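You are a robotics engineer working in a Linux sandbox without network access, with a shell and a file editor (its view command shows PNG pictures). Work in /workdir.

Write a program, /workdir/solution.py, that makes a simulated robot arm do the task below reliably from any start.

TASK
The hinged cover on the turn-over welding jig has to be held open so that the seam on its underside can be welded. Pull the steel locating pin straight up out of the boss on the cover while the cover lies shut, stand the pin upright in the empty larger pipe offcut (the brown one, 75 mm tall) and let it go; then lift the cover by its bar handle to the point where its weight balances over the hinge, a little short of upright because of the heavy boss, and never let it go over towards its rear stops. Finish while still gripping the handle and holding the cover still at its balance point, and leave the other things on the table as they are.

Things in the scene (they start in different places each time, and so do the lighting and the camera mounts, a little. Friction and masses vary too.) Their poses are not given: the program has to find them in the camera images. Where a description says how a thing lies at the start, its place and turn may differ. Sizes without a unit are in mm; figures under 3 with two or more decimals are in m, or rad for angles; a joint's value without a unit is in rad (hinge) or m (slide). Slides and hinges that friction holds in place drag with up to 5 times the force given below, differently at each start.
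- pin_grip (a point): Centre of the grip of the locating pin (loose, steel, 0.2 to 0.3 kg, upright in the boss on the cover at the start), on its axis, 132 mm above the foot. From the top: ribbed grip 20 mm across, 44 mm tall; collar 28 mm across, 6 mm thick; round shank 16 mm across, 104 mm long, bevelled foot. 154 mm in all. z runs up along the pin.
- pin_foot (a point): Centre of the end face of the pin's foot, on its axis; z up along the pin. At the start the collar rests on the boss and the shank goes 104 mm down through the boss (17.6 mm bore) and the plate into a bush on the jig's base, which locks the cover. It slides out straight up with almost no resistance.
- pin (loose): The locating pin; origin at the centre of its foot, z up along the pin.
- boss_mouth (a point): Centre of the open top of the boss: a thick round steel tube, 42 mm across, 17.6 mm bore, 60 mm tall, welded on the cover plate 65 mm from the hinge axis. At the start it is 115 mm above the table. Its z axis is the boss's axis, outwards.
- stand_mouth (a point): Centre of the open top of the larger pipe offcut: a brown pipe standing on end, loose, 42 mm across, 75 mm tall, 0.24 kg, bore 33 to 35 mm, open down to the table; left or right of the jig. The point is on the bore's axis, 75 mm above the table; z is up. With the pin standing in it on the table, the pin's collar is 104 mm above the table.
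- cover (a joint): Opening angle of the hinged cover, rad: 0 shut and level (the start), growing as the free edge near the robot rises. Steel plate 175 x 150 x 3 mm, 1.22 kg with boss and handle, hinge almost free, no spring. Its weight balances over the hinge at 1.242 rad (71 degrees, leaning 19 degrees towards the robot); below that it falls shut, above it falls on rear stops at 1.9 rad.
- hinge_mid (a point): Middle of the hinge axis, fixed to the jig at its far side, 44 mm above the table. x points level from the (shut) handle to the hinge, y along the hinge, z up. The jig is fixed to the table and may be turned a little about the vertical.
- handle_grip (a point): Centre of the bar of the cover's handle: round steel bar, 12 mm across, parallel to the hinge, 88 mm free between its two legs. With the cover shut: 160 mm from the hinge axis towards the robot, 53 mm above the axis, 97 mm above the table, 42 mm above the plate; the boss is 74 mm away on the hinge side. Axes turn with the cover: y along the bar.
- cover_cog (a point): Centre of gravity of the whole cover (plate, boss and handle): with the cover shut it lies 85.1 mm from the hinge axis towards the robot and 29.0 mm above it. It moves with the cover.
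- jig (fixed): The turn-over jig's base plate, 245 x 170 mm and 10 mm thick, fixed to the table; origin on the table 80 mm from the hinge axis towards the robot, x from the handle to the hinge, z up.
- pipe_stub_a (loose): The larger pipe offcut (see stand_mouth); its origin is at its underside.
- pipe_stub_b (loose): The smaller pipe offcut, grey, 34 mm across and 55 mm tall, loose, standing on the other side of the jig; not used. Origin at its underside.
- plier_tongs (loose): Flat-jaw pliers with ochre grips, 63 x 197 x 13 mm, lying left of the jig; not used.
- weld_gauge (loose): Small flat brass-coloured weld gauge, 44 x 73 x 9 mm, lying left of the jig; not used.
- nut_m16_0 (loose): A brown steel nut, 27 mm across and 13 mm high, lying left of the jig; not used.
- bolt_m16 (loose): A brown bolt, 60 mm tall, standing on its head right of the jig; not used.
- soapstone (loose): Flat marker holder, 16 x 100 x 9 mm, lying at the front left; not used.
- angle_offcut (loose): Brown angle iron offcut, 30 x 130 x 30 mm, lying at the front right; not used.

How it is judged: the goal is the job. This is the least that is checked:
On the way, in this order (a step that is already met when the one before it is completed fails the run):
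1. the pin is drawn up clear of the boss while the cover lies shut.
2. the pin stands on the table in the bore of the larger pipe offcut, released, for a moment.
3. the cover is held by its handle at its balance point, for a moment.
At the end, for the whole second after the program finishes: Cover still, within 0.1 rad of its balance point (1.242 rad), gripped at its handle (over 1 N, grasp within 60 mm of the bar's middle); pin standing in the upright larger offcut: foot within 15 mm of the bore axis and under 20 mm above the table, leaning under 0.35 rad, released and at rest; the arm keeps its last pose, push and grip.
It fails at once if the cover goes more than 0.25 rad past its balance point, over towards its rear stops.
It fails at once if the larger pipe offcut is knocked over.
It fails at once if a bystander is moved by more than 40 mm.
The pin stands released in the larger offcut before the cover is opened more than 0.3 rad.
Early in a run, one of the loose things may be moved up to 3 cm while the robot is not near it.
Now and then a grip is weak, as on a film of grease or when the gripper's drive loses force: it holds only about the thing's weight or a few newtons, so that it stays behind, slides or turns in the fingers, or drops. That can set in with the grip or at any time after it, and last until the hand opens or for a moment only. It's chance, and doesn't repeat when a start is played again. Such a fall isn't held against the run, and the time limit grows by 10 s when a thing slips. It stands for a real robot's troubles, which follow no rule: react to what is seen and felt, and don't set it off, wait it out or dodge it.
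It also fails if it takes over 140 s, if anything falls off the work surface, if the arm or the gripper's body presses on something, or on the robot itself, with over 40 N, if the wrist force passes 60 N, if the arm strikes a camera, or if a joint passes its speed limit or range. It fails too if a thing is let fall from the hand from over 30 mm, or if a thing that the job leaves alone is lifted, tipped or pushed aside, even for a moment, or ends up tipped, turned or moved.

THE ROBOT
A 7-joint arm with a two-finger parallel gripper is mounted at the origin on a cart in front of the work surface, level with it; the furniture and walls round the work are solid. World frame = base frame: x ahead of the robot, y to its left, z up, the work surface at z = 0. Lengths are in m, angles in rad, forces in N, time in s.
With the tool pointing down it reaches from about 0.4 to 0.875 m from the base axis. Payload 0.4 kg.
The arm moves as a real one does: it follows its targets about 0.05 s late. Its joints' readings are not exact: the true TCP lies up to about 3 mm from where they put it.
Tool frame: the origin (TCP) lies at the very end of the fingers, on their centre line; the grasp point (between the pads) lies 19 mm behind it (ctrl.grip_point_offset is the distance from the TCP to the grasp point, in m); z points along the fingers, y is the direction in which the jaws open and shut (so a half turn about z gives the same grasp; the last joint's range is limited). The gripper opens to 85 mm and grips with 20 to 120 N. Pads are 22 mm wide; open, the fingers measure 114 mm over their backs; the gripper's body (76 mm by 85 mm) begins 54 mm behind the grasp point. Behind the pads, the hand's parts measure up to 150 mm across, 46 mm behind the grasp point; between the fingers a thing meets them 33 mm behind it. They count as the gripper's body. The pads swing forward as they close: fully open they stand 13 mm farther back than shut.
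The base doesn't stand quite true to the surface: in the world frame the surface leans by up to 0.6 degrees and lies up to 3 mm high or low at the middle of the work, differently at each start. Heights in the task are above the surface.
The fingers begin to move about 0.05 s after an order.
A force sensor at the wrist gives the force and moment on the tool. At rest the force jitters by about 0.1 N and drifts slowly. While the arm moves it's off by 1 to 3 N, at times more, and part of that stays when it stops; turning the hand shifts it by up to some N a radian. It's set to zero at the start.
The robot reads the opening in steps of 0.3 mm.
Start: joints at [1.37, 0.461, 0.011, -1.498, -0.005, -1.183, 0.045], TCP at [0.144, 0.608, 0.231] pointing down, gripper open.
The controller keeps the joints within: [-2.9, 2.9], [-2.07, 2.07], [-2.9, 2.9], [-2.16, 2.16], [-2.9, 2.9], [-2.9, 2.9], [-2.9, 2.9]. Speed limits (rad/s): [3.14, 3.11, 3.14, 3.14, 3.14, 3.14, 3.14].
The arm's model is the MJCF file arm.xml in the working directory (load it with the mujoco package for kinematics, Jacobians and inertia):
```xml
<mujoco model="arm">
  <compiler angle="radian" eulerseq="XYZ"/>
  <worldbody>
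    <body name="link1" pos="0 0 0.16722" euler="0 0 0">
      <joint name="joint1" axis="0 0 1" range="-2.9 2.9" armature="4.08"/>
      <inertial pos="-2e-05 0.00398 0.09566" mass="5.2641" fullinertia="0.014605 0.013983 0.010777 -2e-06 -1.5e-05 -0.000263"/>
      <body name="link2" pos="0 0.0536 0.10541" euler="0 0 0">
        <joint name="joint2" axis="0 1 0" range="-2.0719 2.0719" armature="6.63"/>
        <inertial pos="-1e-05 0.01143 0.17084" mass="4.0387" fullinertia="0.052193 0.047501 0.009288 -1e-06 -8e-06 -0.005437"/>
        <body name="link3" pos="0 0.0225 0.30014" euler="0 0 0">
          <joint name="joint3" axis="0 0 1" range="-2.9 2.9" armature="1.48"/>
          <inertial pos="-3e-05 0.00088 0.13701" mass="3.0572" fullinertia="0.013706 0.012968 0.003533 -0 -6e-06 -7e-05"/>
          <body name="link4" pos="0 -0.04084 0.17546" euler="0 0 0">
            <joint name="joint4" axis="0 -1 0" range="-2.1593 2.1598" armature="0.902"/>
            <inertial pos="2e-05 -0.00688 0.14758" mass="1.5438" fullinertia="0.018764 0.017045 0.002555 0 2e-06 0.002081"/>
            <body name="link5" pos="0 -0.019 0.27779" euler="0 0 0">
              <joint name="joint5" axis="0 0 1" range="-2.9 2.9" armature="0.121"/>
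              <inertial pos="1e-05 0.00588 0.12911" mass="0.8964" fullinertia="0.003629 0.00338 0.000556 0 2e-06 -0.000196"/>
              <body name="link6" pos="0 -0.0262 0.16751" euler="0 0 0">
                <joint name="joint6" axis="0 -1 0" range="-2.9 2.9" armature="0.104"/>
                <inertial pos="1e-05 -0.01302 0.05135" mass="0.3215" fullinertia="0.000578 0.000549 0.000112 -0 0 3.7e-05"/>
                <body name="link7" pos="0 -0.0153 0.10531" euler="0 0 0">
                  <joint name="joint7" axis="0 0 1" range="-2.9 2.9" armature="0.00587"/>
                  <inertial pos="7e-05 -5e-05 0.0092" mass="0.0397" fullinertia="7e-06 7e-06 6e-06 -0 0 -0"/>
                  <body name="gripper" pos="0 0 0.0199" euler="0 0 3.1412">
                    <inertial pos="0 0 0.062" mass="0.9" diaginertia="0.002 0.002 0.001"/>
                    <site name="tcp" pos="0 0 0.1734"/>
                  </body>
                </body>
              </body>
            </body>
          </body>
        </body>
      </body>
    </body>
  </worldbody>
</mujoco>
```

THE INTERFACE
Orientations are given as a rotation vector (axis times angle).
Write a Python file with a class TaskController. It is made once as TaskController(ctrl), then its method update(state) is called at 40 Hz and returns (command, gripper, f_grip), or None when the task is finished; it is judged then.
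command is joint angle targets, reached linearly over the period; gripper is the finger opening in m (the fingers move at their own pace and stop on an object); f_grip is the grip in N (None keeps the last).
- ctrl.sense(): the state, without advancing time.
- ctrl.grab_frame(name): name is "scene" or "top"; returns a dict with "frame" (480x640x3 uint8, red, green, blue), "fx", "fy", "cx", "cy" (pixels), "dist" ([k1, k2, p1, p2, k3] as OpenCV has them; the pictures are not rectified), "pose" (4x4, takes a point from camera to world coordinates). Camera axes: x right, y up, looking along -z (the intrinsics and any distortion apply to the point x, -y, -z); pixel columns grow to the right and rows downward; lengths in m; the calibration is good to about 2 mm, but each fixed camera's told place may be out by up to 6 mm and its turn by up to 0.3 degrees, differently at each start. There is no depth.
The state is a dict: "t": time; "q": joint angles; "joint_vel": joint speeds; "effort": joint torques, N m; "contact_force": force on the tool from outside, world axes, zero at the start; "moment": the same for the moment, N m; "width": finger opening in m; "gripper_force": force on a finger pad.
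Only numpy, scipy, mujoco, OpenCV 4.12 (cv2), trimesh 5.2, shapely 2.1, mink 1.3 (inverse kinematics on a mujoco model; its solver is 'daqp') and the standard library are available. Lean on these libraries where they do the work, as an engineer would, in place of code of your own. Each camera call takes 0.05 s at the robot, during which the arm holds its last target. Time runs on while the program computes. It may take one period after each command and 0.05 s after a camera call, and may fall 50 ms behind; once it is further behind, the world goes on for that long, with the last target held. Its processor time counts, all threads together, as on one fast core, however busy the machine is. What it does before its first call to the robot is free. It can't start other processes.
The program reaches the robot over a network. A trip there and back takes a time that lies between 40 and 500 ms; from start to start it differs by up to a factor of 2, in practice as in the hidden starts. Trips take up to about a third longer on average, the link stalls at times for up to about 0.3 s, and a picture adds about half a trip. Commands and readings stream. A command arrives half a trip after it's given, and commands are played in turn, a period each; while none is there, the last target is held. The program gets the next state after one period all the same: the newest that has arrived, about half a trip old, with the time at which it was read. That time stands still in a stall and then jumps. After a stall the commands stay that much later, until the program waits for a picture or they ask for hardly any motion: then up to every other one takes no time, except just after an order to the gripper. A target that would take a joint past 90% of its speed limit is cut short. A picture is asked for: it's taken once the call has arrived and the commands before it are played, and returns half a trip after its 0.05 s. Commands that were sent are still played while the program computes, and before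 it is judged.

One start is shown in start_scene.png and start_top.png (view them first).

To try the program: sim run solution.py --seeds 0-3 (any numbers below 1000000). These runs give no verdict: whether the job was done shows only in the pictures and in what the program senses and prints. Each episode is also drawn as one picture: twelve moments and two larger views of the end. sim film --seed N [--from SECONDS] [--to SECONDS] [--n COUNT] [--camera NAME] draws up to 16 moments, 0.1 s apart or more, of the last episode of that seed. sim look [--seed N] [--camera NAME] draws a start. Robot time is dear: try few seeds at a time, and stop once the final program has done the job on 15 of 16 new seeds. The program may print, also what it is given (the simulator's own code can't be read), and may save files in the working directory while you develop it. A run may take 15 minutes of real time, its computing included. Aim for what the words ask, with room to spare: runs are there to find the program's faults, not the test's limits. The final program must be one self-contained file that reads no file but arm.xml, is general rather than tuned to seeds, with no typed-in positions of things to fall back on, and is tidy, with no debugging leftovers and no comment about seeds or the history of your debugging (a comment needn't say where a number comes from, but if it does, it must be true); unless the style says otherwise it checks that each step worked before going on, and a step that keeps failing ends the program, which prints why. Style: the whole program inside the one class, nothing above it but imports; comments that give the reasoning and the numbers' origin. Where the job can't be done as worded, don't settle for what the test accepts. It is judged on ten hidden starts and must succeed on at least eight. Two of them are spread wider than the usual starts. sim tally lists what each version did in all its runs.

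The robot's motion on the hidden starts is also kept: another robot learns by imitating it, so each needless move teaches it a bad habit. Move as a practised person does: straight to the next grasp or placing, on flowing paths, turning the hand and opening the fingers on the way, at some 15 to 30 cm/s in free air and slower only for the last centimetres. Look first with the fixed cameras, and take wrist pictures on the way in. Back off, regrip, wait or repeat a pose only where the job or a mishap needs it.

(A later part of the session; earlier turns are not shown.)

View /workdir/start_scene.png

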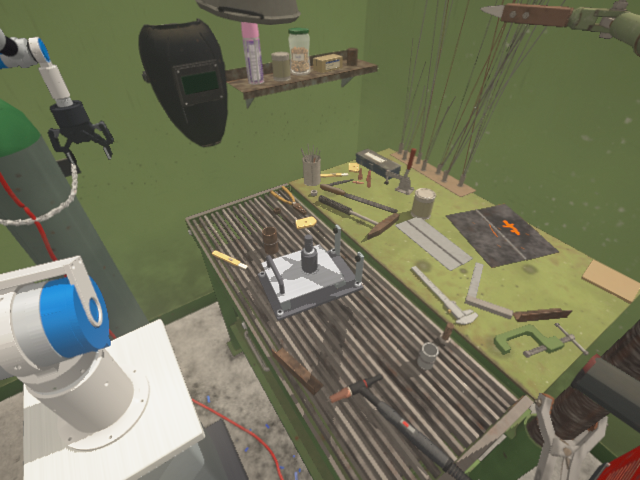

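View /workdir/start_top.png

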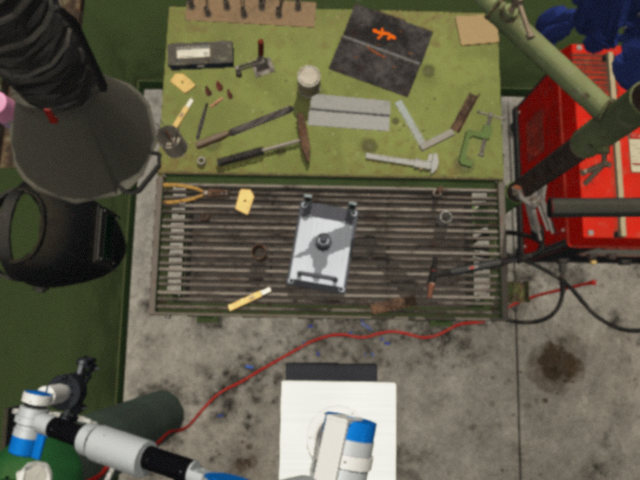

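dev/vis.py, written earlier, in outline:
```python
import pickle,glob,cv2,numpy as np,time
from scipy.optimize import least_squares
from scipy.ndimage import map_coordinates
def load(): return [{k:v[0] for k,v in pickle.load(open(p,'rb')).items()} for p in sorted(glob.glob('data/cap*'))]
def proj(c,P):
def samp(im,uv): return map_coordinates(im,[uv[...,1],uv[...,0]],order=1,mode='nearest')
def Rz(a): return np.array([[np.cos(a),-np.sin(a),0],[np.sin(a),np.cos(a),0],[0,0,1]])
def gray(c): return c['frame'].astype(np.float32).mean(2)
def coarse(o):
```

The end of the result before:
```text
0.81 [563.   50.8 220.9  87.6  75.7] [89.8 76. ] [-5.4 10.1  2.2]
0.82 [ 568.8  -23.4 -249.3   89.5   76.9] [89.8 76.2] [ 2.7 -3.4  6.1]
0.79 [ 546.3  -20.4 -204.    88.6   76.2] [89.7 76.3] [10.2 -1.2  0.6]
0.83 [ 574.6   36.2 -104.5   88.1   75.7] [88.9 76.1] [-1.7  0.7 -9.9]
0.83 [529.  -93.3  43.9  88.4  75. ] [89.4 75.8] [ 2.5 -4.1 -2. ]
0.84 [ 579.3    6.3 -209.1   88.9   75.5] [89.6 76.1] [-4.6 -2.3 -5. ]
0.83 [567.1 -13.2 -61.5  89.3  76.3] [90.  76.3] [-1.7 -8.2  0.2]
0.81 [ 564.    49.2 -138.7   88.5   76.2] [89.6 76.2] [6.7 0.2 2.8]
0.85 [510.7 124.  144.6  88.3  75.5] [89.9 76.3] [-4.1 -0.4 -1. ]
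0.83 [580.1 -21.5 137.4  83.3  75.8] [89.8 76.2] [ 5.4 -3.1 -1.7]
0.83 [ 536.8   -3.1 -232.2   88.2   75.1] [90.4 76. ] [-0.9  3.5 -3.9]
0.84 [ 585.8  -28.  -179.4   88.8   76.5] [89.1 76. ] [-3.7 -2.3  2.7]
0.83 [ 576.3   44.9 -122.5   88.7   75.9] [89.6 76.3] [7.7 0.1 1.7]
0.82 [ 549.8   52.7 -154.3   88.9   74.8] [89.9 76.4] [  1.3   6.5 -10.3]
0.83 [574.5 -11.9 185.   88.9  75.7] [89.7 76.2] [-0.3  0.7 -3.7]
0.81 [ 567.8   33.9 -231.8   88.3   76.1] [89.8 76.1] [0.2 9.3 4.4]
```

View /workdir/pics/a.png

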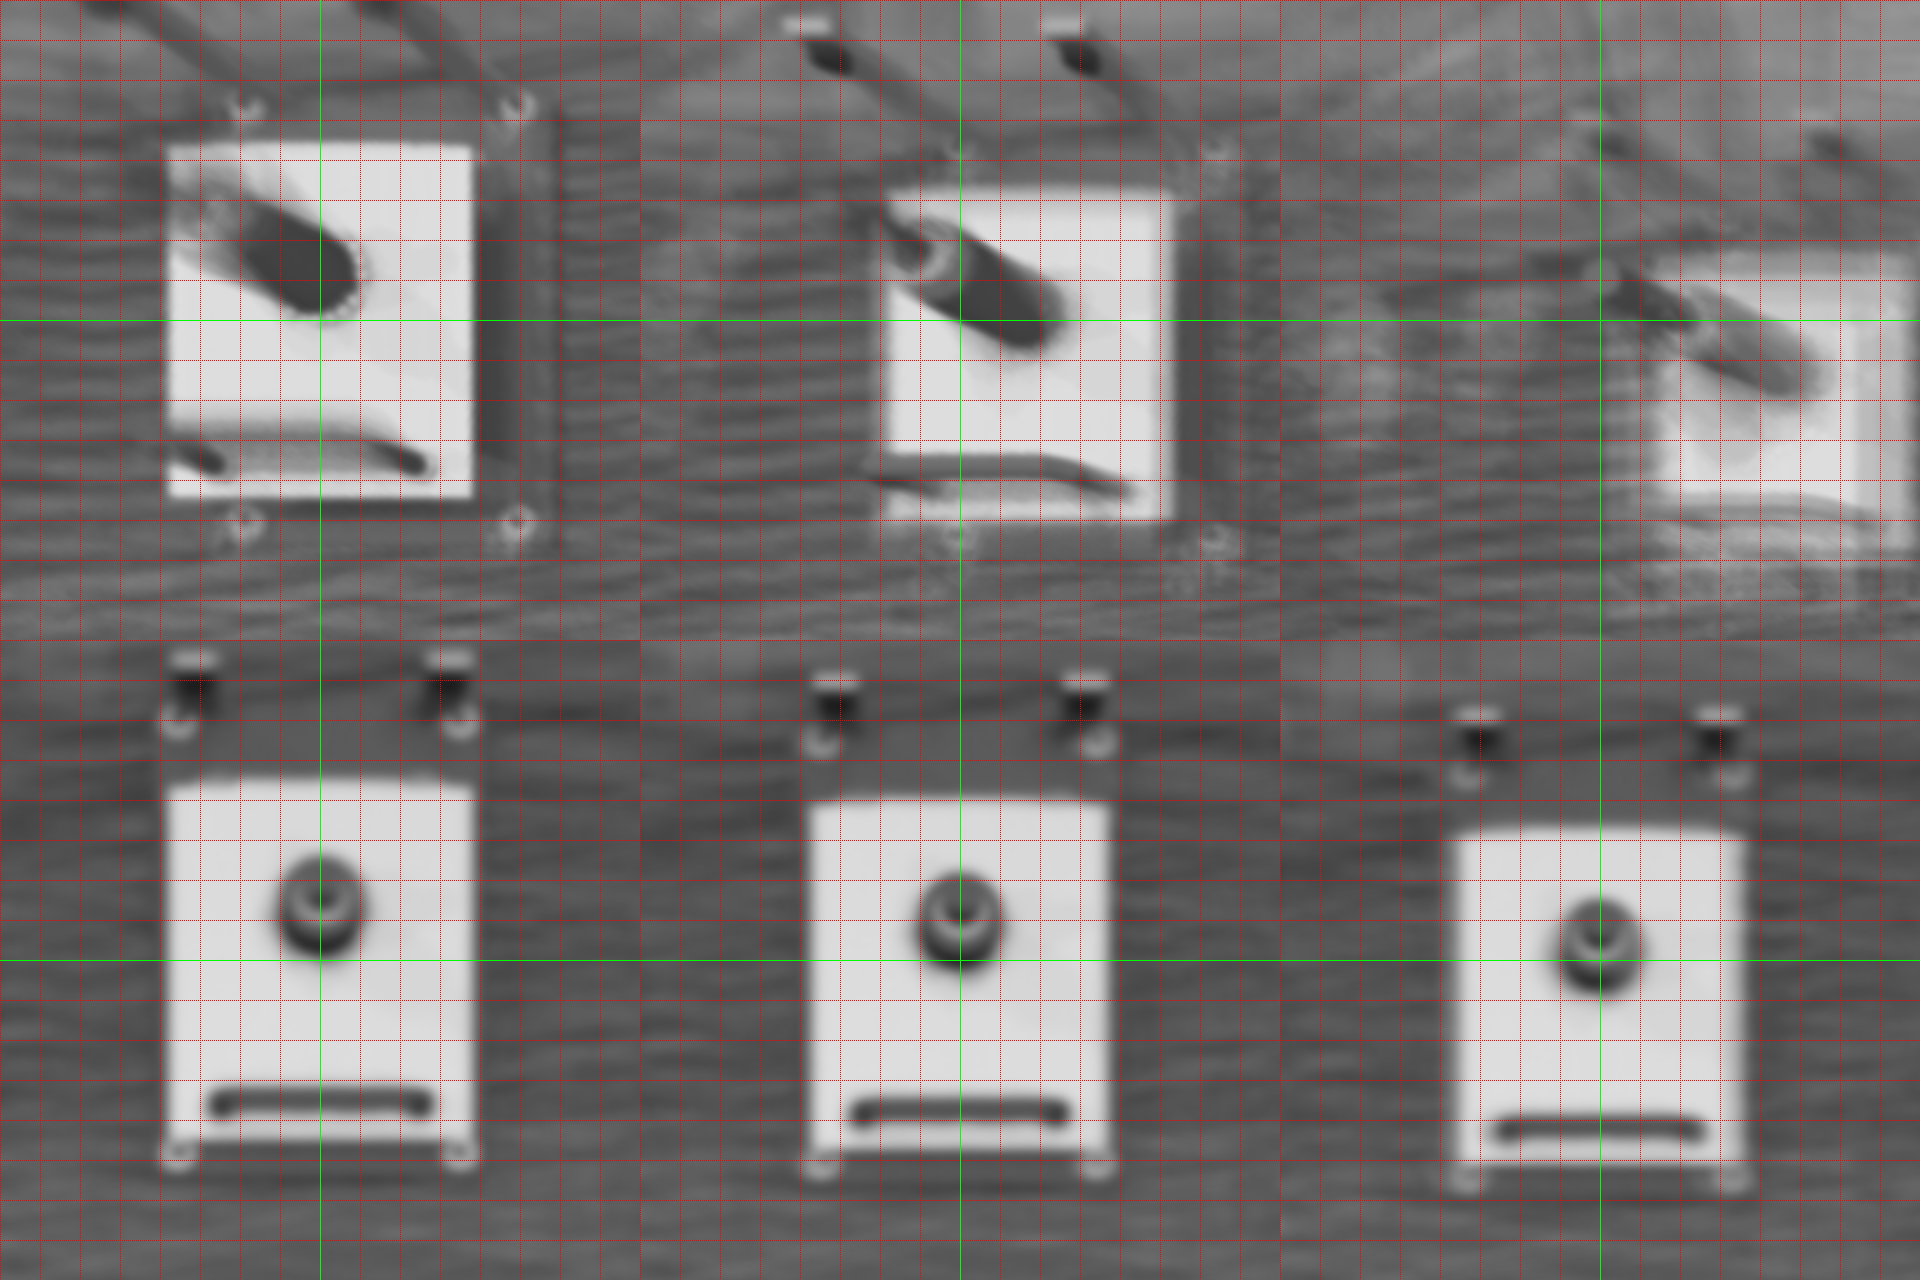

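```bash
cd /workdir; cat > dev/pipe.py <<'E'
from vis import *
def feats(c):
    f=c['frame'].astype(np.float32)+8
    l=np.log(f)
    return np.dstack([l[...,0]-.5*(l[...,1]+l[...,2]),l.mean(2)])
def remap(im,uv): 
    uv=uv.astype(np.float32);return cv2.remap(im,uv,None,cv2.INTER_LINEAR,borderMode=cv2.BORDER_REPLICATE)
def prep(o):
    s,*p=coarse(o);a=fit(o['scene'],p);b=fit(o['top'],p)
    o['top']['pose'][:2,3]+=a[:2]-b[:2]
    return a
if __name__=='__main__':
  T=[]
  for o in load():
    a=prep(o)
    xs=np.arange(.4,.7,.003);ys=np.arange(-.45,.52,.003)
    G=np.stack(np.broadcast_arrays(xs[:,None],ys[None],0),-1)
    F={n:feats(c) for n,c in o.items()}
    sc=0
    for n in o:
        v=np.array([remap(F[n],proj(o[n],G+[.018*np.cos(t),.018*np.sin(t),z])) for t in np.arange(12)*np.pi/6 for z in ((.01,.03,.05,.07) if n=='scene' else (.075,))])
        m=v.mean(0);sd=v.std(0)
        Z=lambda m:(m-np.median(m))/m.std()
        sc=sc+np.minimum(Z(m[...,0]),4)-2*Z(m[...,1]+sd[...,1])*(n=='scene')
    i,j=np.unravel_index(sc.argmax(),sc.shape);p=G[i,j];print(p,sc.max())
    r=[]
    for n,w in(('scene',50),('top',36)):
        u=proj(o[n],p+[0,0,.04]);
        r.append(cv2.resize(cv2.getRectSubPix(o[n]['frame'],(w,w),tuple(np.round(u)+.5)),(240,240),interpolation=cv2.INTER_CUBIC))
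        r.append(cv2.cvtColor(cv2.resize(cv2.getRectSubPix(np.clip(F[n][...,0]*400+30,0,255).astype(np.uint8),(w,w),tuple(np.round(u)+.5)),(240,240),interpolation=cv2.INTER_CUBIC),8))
    T.append(np.vstack([cv2.convertScaleAbs(np.hstack(r[::2]),alpha=1.6),np.hstack(r[1::2])]))
  cv2.imwrite('pics/a.png',np.vstack([np.hstack(T[i:i+4]) for i in range(0,16,4)])[...,::-1])
E
python dev/pipe.py
```

View /workdir/pics/a.png

```text
[0.535 0.228 0.   ] 9.843765
[ 0.547 -0.327  0.   ] 8.89752
[ 0.604 -0.363  0.   ] 10.630743
[ 0.634 -0.294  0.   ] 10.1696
[ 0.577 -0.285  0.   ] 10.788404
[0.502 0.249 0.   ] 10.134208
[ 0.61  -0.309  0.   ] 10.093567
[0.532 0.405 0.   ] 11.519694
[ 0.577 -0.402  0.   ] 8.634413
[ 0.568 -0.231  0.   ] 10.340229
[0.496 0.315 0.   ] 9.517428
[0.571 0.324 0.   ] 9.127063
[0.532 0.414 0.   ] 10.893565
[0.496 0.264 0.   ] 7.574753
[0.544 0.282 0.   ] 9.467623
[0.601 0.252 0.   ] 10.525021
```

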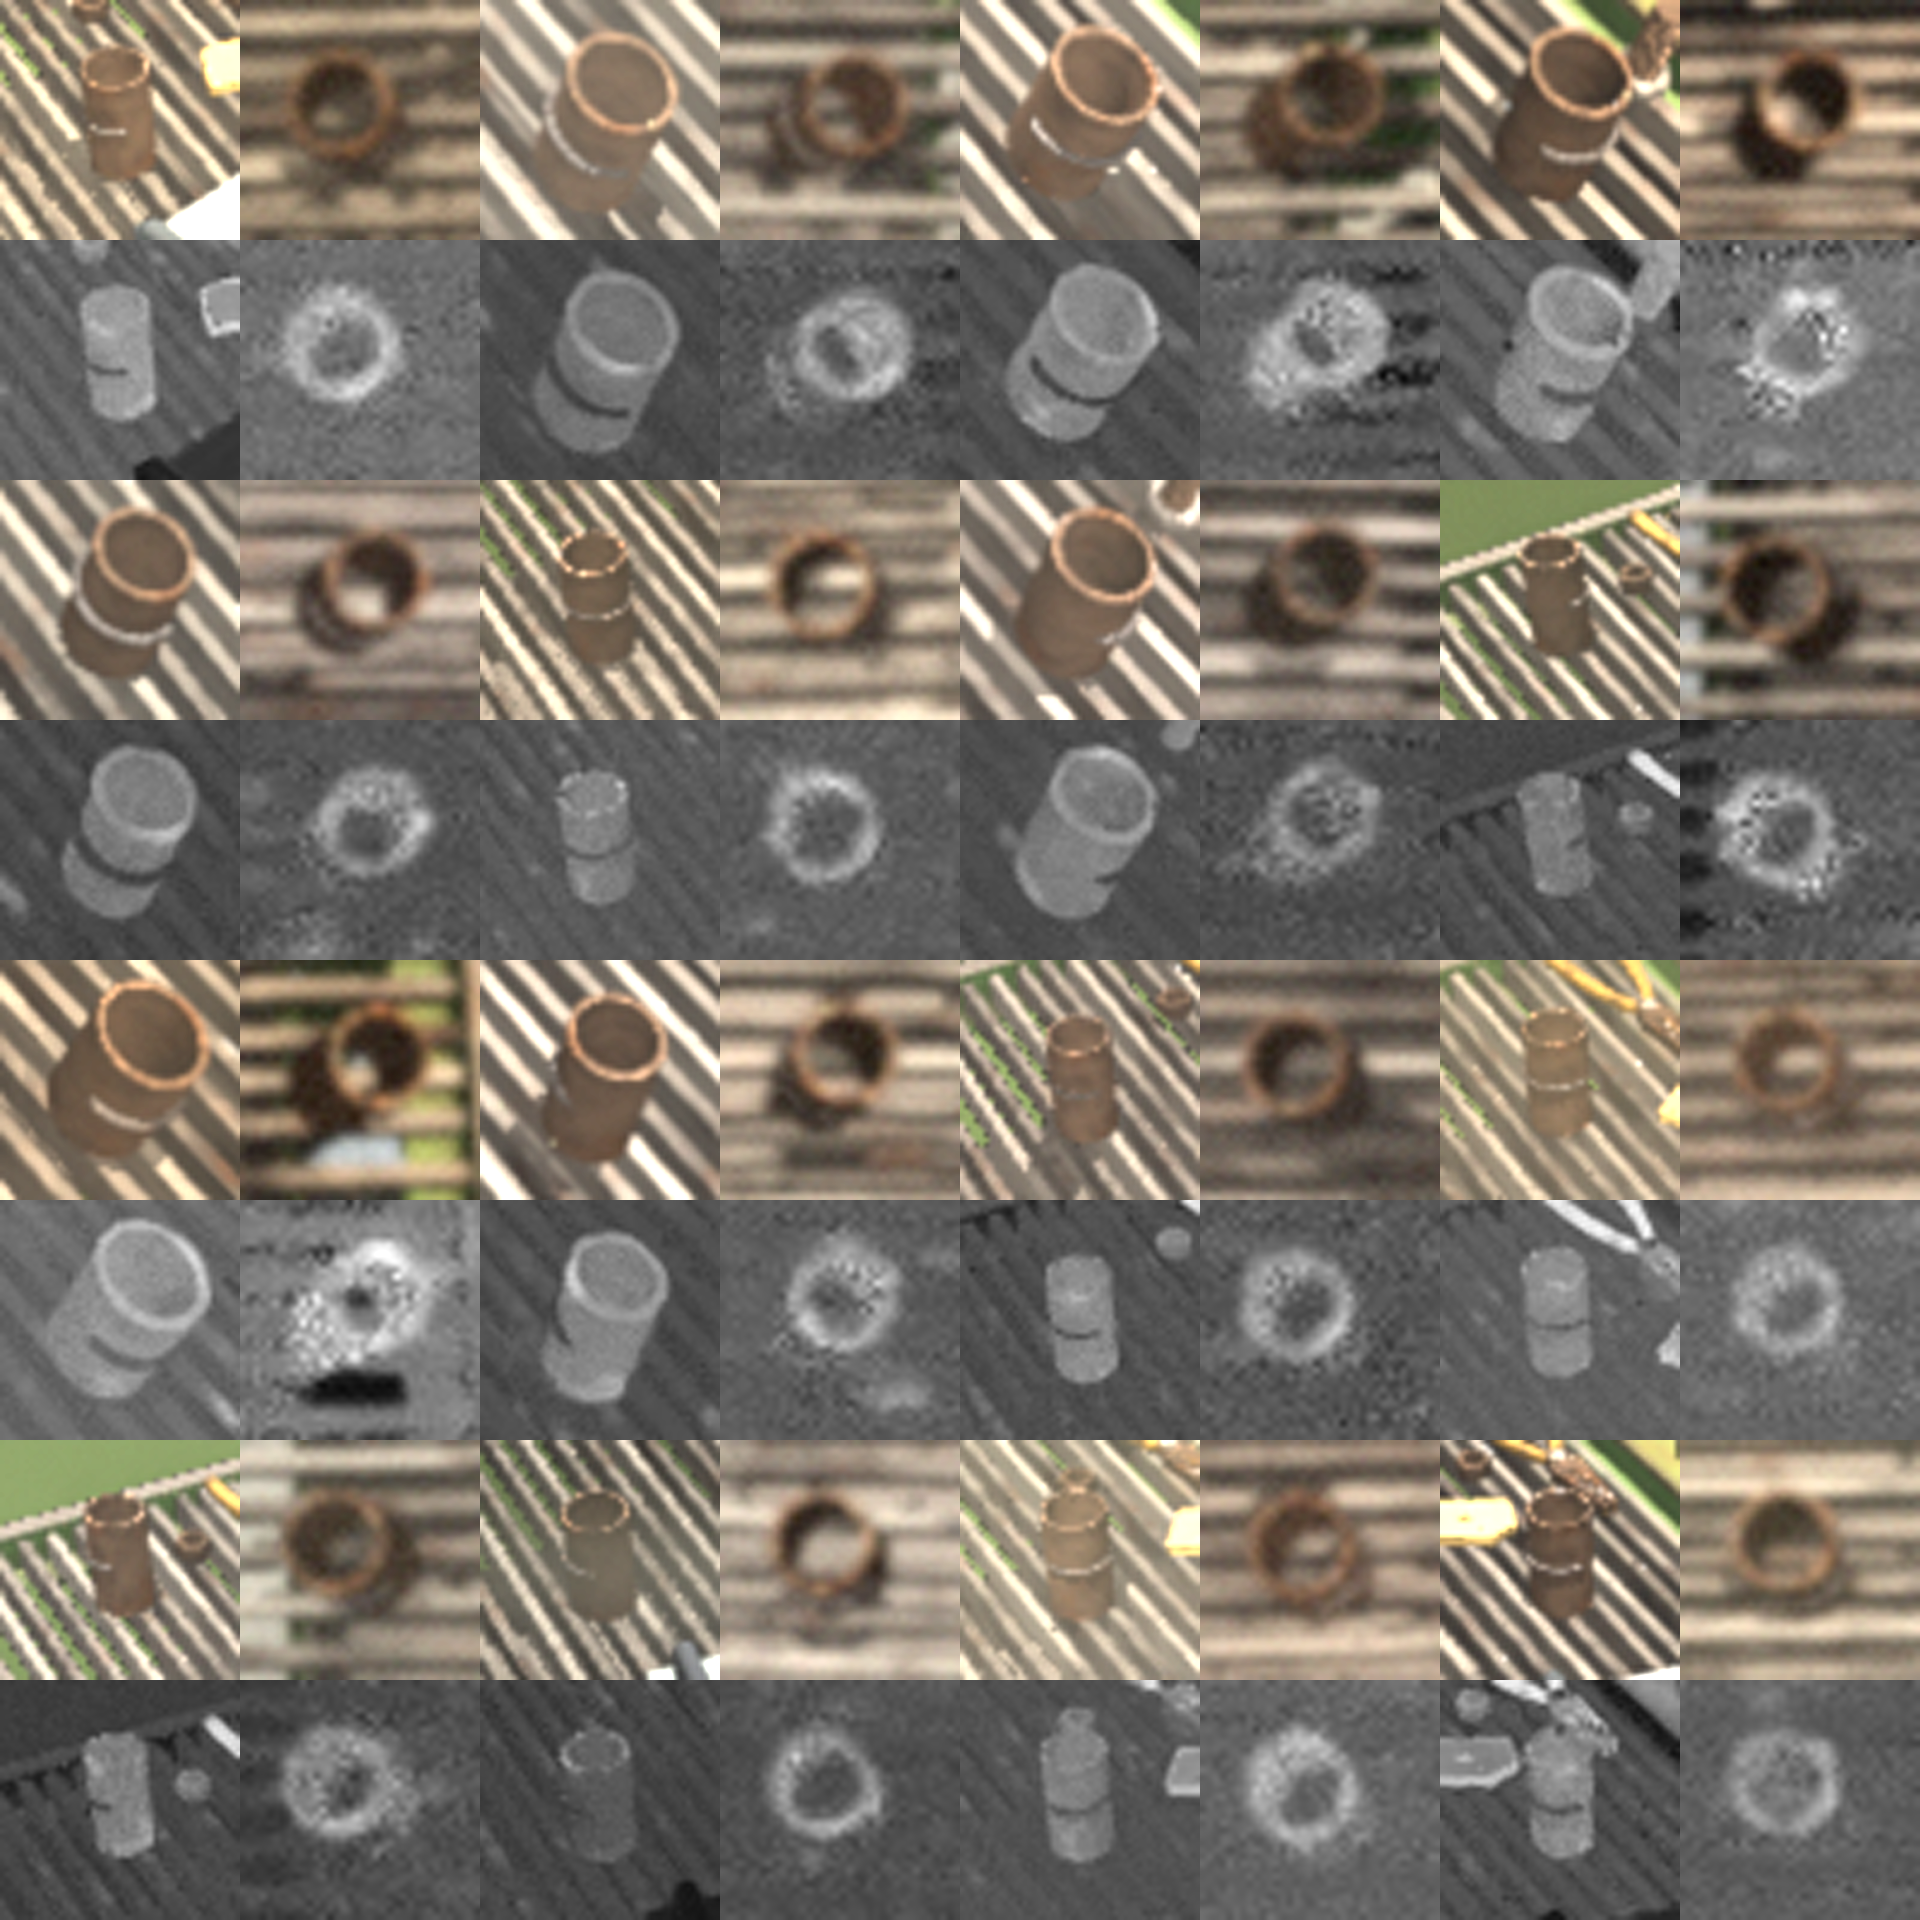

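```bash
cd /workdir; cat > dev/base.py <<'E'
import cv2
import mink
import mujoco
import numpy as np
from scipy.ndimage import maximum_filter
from scipy.optimize import least_squares
from scipy.spatial.transform import Rotation


class TaskController:
    DT = 0.025
    UP = np.array([0.0, 0.0, 1.0])
    PLATE_HALF = np.array([0.0875, 0.075])
    PLATE_Z = 0.055
    PIPE_R, PIPE_H = 0.021, 0.075
    VIEW_SIGMA = {"scene": 0.003, "top": 0.004}

    def __init__(self, ctrl):
        self.ctrl = ctrl
        cv2.setNumThreads(1)
        self.model = mujoco.MjModel.from_xml_path("arm.xml")
        self.data = mujoco.MjData(self.model)
        self.arm = mink.Configuration(self.model)
        self.tool_task = mink.FrameTask("tcp", "site", 1.0, 0.3)
        self.posture_task = mink.PostureTask(self.model, [0, 0, 0.01, 0, 0.003, 0, 0], gain=0.05)
        self.posture_task.set_target(np.zeros(7))
        self.limits = [mink.ConfigurationLimit(self.model, min_distance_from_limits=0.03)]
        self.steps = self.job()

    def update(self, state):
        self.state = state
        return next(self.steps, None)

#VISION
    # ------------------------------------------------------------------ seeing

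    @staticmethod
    def turn(axis, angle):
        return Rotation.from_rotvec(np.multiply(axis, angle)).as_matrix()

    @staticmethod
    def unit(v):
        return v / np.linalg.norm(v, axis=-1, keepdims=True)

    @staticmethod
    def grid(xs, ys, z):
        return np.stack(np.broadcast_arrays(xs[:, None], ys[None], z), -1)

    @staticmethod
    def project(view, points):
        """World points to pixels (cv2.projectPoints is too slow for whole grids)."""
        p = ((points - view["eye"]) @ view["pose"][:3, :3]).astype(np.float32)
        x, y = -p[..., 0] / p[..., 2], p[..., 1] / p[..., 2]
        k1, k2, p1, p2, k3 = map(float, view["dist"])
        r = x * x + y * y
        gain = 1 + r * (k1 + r * (k2 + r * k3)) + 2 * p1 * y + 2 * p2 * x
        return np.stack([view["fx"] * (x * gain + p2 * r) + view["cx"],
                         view["fy"] * (y * gain + p1 * r) + view["cy"]], -1).astype(np.float32)

    def sample(self, view, layer, points):
        """The values of one layer of a picture at an array of world points."""
        pixels = self.project(view, points).reshape(-1, points.shape[-2], 2)
        values = cv2.remap(view[layer], pixels, None, cv2.INTER_LINEAR, borderMode=cv2.BORDER_REPLICATE)
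        return values.reshape(points.shape[:-1])

    def look(self, name):
        """Take a picture and derive the layers that the finders work on."""
        view = dict(self.ctrl.grab_frame(name), name=name)
        view["eye"] = view["pose"][:3, 3] + self.eye_shift[name]
        rgb = view["frame"].astype(np.float32)
        view["grey"] = rgb @ np.full(3, 1 / 3, np.float32)
        # A ratio of colours ignores shading and the slats' stripes; +8 calms the noise in the dark.
        view["rust"] = np.log(rgb + 8) @ np.float32([1, -0.5, -0.5])
        return view

    def find_plate(self, views):
        """Rough (x, y, yaw) of the shut cover: the bright rectangle of its size, anywhere in reach."""
        step, half = 0.005, 24
        points = self.grid(np.arange(0.25, 0.95, step), np.arange(-0.55, 0.55, step), self.PLATE_Z)
        plan = sum(self.sample(view, "grey", points) for view in views)
        span = np.arange(-half, half + 1) * step
        found = []
        for yaw in np.arange(-0.72, 0.73, 0.06):
            local = (self.grid(span, span, 0.0) @ self.turn(self.UP, yaw))[..., :2]
            template = (np.abs(local) < self.PLATE_HALF).all(-1).astype(np.float32)
            _, score, _, (j, i) = cv2.minMaxLoc(cv2.matchTemplate(plan, template, cv2.TM_CCOEFF_NORMED))
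            found.append((score, *points[i + half, j + half, :2], yaw))
        score, *pose = max(found)
        return np.array(pose) if score > 0.5 else None  # the real plate scores about 0.8

    def fit_plate(self, view, pose):
        """Refine (x, y, yaw) on the plate's edges in one picture.

        The hinge blurs the rear edge, so only the other three are used. A fourth unknown takes
        up the glare that makes the plate look about 1 mm larger all round.
        """
        for reach in (0.011, 0.006, 0.005):
            axes = self.turn(self.UP, pose[2])[:2, :2]
            across = np.arange(-reach, reach, 0.00025)
            rows, gaps = [], []
            for normal in np.array([[-1, 0], [0, 1], [0, -1]]):
                edge = (normal + np.linspace(-0.9, 0.9, 40)[:, None] * normal[::-1]) * self.PLATE_HALF
                xy = (edge[:, None] + across[:, None] * normal) @ axes.T + pose[:2]
                grey = self.sample(view, "grey", np.insert(xy, 2, self.PLATE_Z, axis=-1))
                fall = grey[:, :-12] - grey[:, 12:]  # over 3 mm, about a pixel
                seen = fall.max(1) > 12
                rows += [[*normal, x * normal[1] - y * normal[0], 1] for x, y in edge[seen]]
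                gaps += list(across[fall.argmax(1) + 6][seen] * 1000)
            rows, gaps = np.array(rows), np.array(gaps)
            fix = least_squares(lambda x: rows @ x - gaps, np.zeros(4), loss="cauchy", f_scale=0.7).x / 1000
            pose = pose + [*(axes @ fix[:2]), fix[2]]
        return pose

    def pipe_score(self, view, mouths):
        """How well (up to 1) the brown pipe with its mouth at each given point explains a picture.

        Half is for the outline, redder inside than out, and half for the lit rim. Each sample's
        vote is capped, so a strongly coloured neighbour can't outvote the shape.
        """
        mouths = mouths[..., None, :]
        away = self.unit((mouths.reshape(-1, 3).mean(0) - view["eye"]) * [1, 1, 0])
        side = np.cross(self.UP, away)
        angles = np.linspace(-np.pi / 2, np.pi / 2, 14, endpoint=False)[:, None] + np.pi / 28
        far = np.cos(angles) * away + np.sin(angles) * side
        walls = np.linspace(0.1, 0.9, 10 if view["name"] == "scene" else 2)
        normals = np.vstack([far, -far, np.tile(side, (len(walls), 1)), np.tile(-side, (len(walls), 1))])
        depths = np.r_[np.zeros(14), np.ones(14), walls, walls][:, None] * self.PIPE_H * self.UP
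        inside, outside = (self.sample(view, "rust", mouths - depths + normals * (self.PIPE_R + d))
                           for d in (-0.003, 0.003))
        outline = np.tanh((inside - outside) / 0.12).mean(-1)
        rings = [mouths + np.vstack([far, -far]) * r for r in (0.014, 0.019, 0.024)]
        rust = [self.sample(view, "rust", ring) for ring in rings]
        table = np.median(rust[2], axis=-1, keepdims=True)
        bore, rim, around = ((r - table) * self.sample(view, "grey", ring) for r, ring in zip(rust, rings))
        return (outline + np.tanh((rim - (bore + around) / 2) / 8).mean(-1)) / 2

    def fit_pipe(self, view, mouth, reach):
        """Best (score, mouth) in one picture, at the given height and within reach of the guess."""
        for span in (np.arange(-reach, reach + 1e-6, 0.002), np.arange(-4, 5) * 0.0005):
            mouths = (mouth + self.grid(span, span, 0.0)).reshape(-1, 3)
            scores = self.pipe_score(view, mouths)
            mouth = mouths[scores.argmax()]
        return scores.max(), mouth

    def find_pipe(self, views):
        """The mouth of the brown pipe, or None: red rings are short-listed, then fitted in both views."""
        step = 0.003
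        points = self.grid(np.arange(0.33, 0.8, step), np.arange(-0.62, 0.62, step), self.PIPE_H)
        span = np.arange(-11, 12) * step
        radius = np.hypot(span[:, None], span)
        ring, around = np.abs(radius - 0.018) < 0.003, np.abs(radius - 0.029) < 0.003
        kernel = np.float32(ring / ring.sum() - around / around.sum())
        votes = 0
        for view in views:
            rust = self.sample(view, "rust", points)
            votes = votes + cv2.filter2D(np.clip(rust - np.median(rust), 0, 0.2), -1, kernel)
        peaks = votes == maximum_filter(votes, 11)
        guesses = points[peaks][np.argsort(-votes[peaks])[:12]]
        allf=sorted(([self.fit_pipe(view, guess, 0.01) for view in views] for guess in guesses),key=lambda pair: -pair[0][0] * pair[1][0]) #DEV
        print('pipe',[np.round([f[0][0],f[1][0]],2) for f in allf[:2]], (allf[0][0][1]-allf[0][1][1])*1e3, np.linalg.norm(guesses-allf[0][0][1],axis=1).argmin()) #DEV
        fits = max(([self.fit_pipe(view, guess, 0.01) for view in views] for guess in guesses),
                   key=lambda pair: pair[0][0] + pair[1][0])
        if min(score for score, _ in fits) < 0.3:
            return None
        # Where the two sight lines (good to 1.5 mm) meet; the leaning table holds the height to 2.5 mm.
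        rays = [(mouth, self.unit(mouth - view["eye"])) for view, (_, mouth) in zip(views, fits)]
        return least_squares(lambda p: np.r_[np.ravel([np.cross(p - at, ray) for at, ray in rays]) / 0.0015,
                                             (p[2] - self.PIPE_H) / 0.0025], fits[0][1]).x
#ENDVISION

    def survey(self):
        self.eye_shift = {name: np.zeros(3) for name in self.VIEW_SIGMA}
        views = [self.look(name) for name in self.VIEW_SIGMA]
        rough = self.find_plate(views)
        poses = [self.fit_plate(view, rough) for view in views]
        pose = np.average(poses, axis=0, weights=[s ** -2 for s in self.VIEW_SIGMA.values()])
        for view, own in zip(views, poses):
            self.eye_shift[view["name"]] = np.r_[(pose - own)[:2], 0]
            view["eye"] = view["eye"] + self.eye_shift[view["name"]]
        self.yaw = pose[2]
        self.jig_axes = self.turn(self.UP, self.yaw)
        self.jig = np.r_[pose[:2], 0] + self.jig_axes[:, 0] * self.PLATE_HALF[0]
        self.mouth = self.find_pipe(views)
        print('jig',self.jig*1e3,self.yaw,(poses[0]-poses[1])*1e3,'mouth',self.mouth*1e3)

    def tool_pose(self, q):
        self.data.qpos[:] = q
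        mujoco.mj_kinematics(self.model, self.data)
        return self.data.site_xpos[0].copy(), self.data.site_xmat[0].reshape(3, 3).copy()

    def command(self):
        self.tool_task.set_target(mink.SE3.from_rotation_and_translation(mink.SO3.from_matrix(self.rot), self.pos))
        for _ in range(3):
            self.arm.integrate_inplace(mink.solve_ik(self.arm, [self.tool_task, self.posture_task], 1.0, "daqp", 1e-6, limits=self.limits), 1.0)
        return self.arm.q.copy(), self.opening, self.grip

    def wait(self, T):
        for _ in range(round(T/self.DT)): yield self.command()

    def move(self, legs, rot=None):
        p0=self.pos.copy();R0=self.rot.copy();rv=Rotation.from_matrix((R0 if rot is None else rot)@R0.T).as_rotvec()
        S=[];end=0;last=p0
        for p,T,ov in legs:
            S.append((p-last,end-ov,T));end+=T-ov;last=p
        e=lambda u:(lambda u:u**3*(10-15*u+6*u*u))(np.clip(u,0,1))
        for t in np.arange(self.DT,end+self.DT,self.DT):
            self.pos=p0+sum(d*e((t-a)/T) for d,a,T in S);self.rot=self.turn(rv,e(t/end/.7))@R0
            yield self.command()

    def job(self):
        self.arm.update(self.state["q"]);self.pos,self.rot=self.tool_pose(self.state["q"]);self.opening=.05;self.grip=20
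        self.survey();U=self.UP;X=self.jig_axes[:,0]
        R=self.turn(U,self.yaw+np.pi/2)@np.diag([-1.,1,-1])
        print(self.rot,R)
        g=self.jig-.065*X+.128*U
        yield from self.move([(g+.07*U,3,0),(g,1,.4)],R)
        yield from self.wait(.6)
        self.look('scene')
        self.opening=0
        yield from self.wait(1.5)
        for d in (.002,-.004,.002):
            yield from self.move([(self.pos+d*X,.3,0)]); yield from self.wait(.6)
        for _ in range(120):
            self.pos=self.pos+X*np.clip(self.state['contact_force']@X*.0001,-.004,.004)*self.DT; yield self.command()
        off=self.pos-g;print('off',off@X)
        self.grip=50
        yield from self.wait(.5)
        yield from self.move([(self.pos+.125*U,1.2,0)]); yield from self.wait(.6)
        self.look('scene');self.look('top')
        m=self.mouth+off+.117*U
        yield from self.move([(np.r_[m[:2],self.pos[2]],2,0),(m+.02*U,.8,.7)]); yield from self.wait(.6)
        print(self.fit_pipe(self.look('scene'),self.mouth,.04))
        yield from self.move([(m-.069*U,1.2,0)])
        f0=self.state['contact_force'][2]
        for _ in range(80):
            self.pos=self.pos-U*.008*self.DT; yield self.command()
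            if self.state['contact_force'][2]>f0+4: break
        p=self.tool_pose(self.state['q'])[0];print('touch',p-m+.075*U)
        yield from self.move([(np.r_[self.pos[:2],p[2]],.3,0)]); yield from self.wait(.6)
        self.opening=.05;self.grip=20; yield from self.wait(.5)
        h=self.jig+off-.16*X+.075*U
        yield from self.move([(self.pos+.06*U,.7,0),(h+.1*U,2,.1),(h,1,.4)]); yield from self.wait(.6)
        self.look('scene');self.look('top')
        self.opening=0
        yield from self.wait(1.5)
        self.grip=40
        for t in np.arange(0,1.001,1/160):
            a=1.242*t**3*(10-15*t+6*t*t);r=np.array([-.16,0,.053])
            self.pos=h+self.jig_axes@(self.turn([0,1,0],a)@r-r); yield self.command()
        yield from self.wait(1)
        self.look('scene');self.look('top')
E
cat > dev/wrap.py <<'E'

import pickle as _pk, time as _tm
np.set_printoptions(precision=3,suppress=True,linewidth=200)
_Base=TaskController
class TaskController(_Base):
    def __init__(s,c):
        s._log=[];s._fr=[];s._id=_tm.time_ns()//1000%10**10;super().__init__(c)
    def look(s,n):
        v=super().look(n);s._fr.append({**{k:v[k] for k in v if k in('frame','fx','fy','cx','cy','dist','pose','name','eye')},'t':s.state['t'],'pos':s.pos.copy(),'rot':s.rot.copy()});return v
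    def _dump(s): _pk.dump(dict(log=s._log,fr=s._fr,**{k:getattr(s,k,None) for k in('jig','yaw','mouth','eye_shift','offset')}),open('data/run_%d.pkl'%s._id,'wb'))
    def update(s,st):
        if not s._log: print('id',s._id)
        r=super().update(st)
        s._log.append({**st,'pos':s.pos.copy(),'act':s.tool_pose(st['q'])[0],'open':s.opening,'grip':s.grip})
        if r is None: s._dump()
        return r
E
cat > dev/off.py <<'E'
import sys,time;sys.path[:0]=['dev','.']
from vis import load,np
import importlib;T=importlib.import_module(sys.argv[1]).TaskController
np.set_printoptions(precision=2,suppress=True,linewidth=200)
class C:
    grip_point_offset=.0187
    def __init__(s,o): s.o=o
    def grab_frame(s,n): return s.o[n]
for o in load():
    t=T(C(o));a=time.process_time();t.survey()
print(time.process_time()-a)
E
python dev/off.py base
```

```text
pipe [array([0.66, 0.58], dtype=float32), array([0.34, 0.43], dtype=float32)] [-1. -1.  0.] 0
jig [646.35  73.78   0.  ] 0.22224661993951828 [ 7.13 -9.75 -3.12] mouth [535.73 234.98  74.46]
pipe [array([0.81, 0.61], dtype=float32), array([0.25, 0.34], dtype=float32)] [-1. -4.  0.] 0
jig [654.28 -45.86   0.  ] -0.24651001314867968 [-1.62  3.24 -5.26] mouth [ 550.33 -328.97   73.  ]
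pipe [array([0.86, 0.66], dtype=float32), array([0.34, 0.51], dtype=float32)] [-2.  1.  0.] 0
jig [635.41 -38.48   0.  ] -0.20347700983440511 [-9.24  1.   -1.82] mouth [ 611.21 -362.43   74.74]
pipe [array([0.83, 0.54], dtype=float32), array([0.3 , 0.42], dtype=float32)] [ 2.5 -2.   0. ] 0
jig [660.94  27.01   0.  ] -0.10749130859913077 [ 2.2  -0.81  5.61] mouth [ 634.15 -293.61   75.01]
pipe [array([0.8 , 0.59], dtype=float32), array([0.18, 0.4 ], dtype=float32)] [1.  1.5 0. ] 0
jig [616.33 -90.84   0.  ] 0.0452999389563377 [-2.35  4.1   5.03] mouth [ 580.55 -287.83   75.93]
pipe [array([0.59, 0.64], dtype=float32), array([0.3 , 0.45], dtype=float32)] [-2.5  2.5  0. ] 0
jig [662.31 -12.59   0.  ] -0.21081985529727984 [4.91 2.25 4.99] mouth [500.98 250.12  75.82]
pipe [array([0.83, 0.54], dtype=float32), array([0.3 , 0.39], dtype=float32)] [ 0.  -1.5  0. ] 0
jig [652.99 -21.52   0.  ] -0.06160114390475461 [ 2.32  8.14 -6.37] mouth [ 613.77 -311.25   74.4 ]
pipe [array([0.57, 0.61], dtype=float32), array([0.28, 0.36], dtype=float32)] [3.5 5.  0. ] 0
jig [652.8   37.27   0.  ] -0.13725293514093598 [-5.6  -0.32 -4.04] mouth [534.2  408.38  77.21]
pipe [array([0.84, 0.68], dtype=float32), array([0.28, 0.47], dtype=float32)] [2.  1.5 0. ] 0
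jig [595.16 136.3    0.  ] 0.14403332485092996 [ 4.96  0.36 -0.63] mouth [ 578.89 -401.65   76.24]
pipe [array([0.87, 0.55], dtype=float32), array([0.26, 0.51], dtype=float32)] [-8.5 -3.5  0. ] 0
jig [671.47 -10.17   0.  ] 0.13758918664574799 [0.62 4.03 0.33] mouth [ 575.18 -231.04   71.14]
pipe [array([0.55, 0.6 ], dtype=float32), array([0.37, 0.5 ], dtype=float32)] [-1.  -2.5  0. ] 0
jig [620.51 -21.72   0.  ] -0.2330860502224454 [ 2.39 -3.82  3.92] mouth [498.46 319.84  73.86]
pipe [array([0.51, 0.5 ], dtype=float32), array([0.37, 0.44], dtype=float32)] [1.5 6.5 0. ] 0
jig [670.44 -44.52   0.  ] -0.17920474780218903 [ 4.44  2.06 -4.26] mouth [570.88 324.01  77.75]
pipe [array([0.63, 0.6 ], dtype=float32), array([0.35, 0.35], dtype=float32)] [0.5 1.5 0. ] 0
jig [665.35  34.23   0.  ] -0.12357101146116624 [-6.94 -0.15 -3.71] mouth [535.48 416.03  75.62]
pipe [array([0.48, 0.61], dtype=float32), array([0.22, 0.43], dtype=float32)] [ 0.5 -2.5  0. ] 0
jig [635.31  41.43   0.  ] -0.15814603978909456 [-1.89 -6.36  8.57] mouth [498.62 269.64  73.96]
pipe [array([0.49, 0.62], dtype=float32), array([0.37, 0.42], dtype=float32)] [0.5 1.  0. ] 0
jig [659.56   4.19   0.  ] 0.18439440405626947 [ 0.66 -0.82  1.89] mouth [544.54 284.56  75.46]
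pipe [array([0.38, 0.53], dtype=float32), array([0.36, 0.43], dtype=float32)] [1.  1.5 0. ] 1
jig [652.87  17.3    0.  ] -0.23065893649418223 [ 1.03 -9.56 -7.82] mouth [602.08 256.56  75.73]
0.17286329
```

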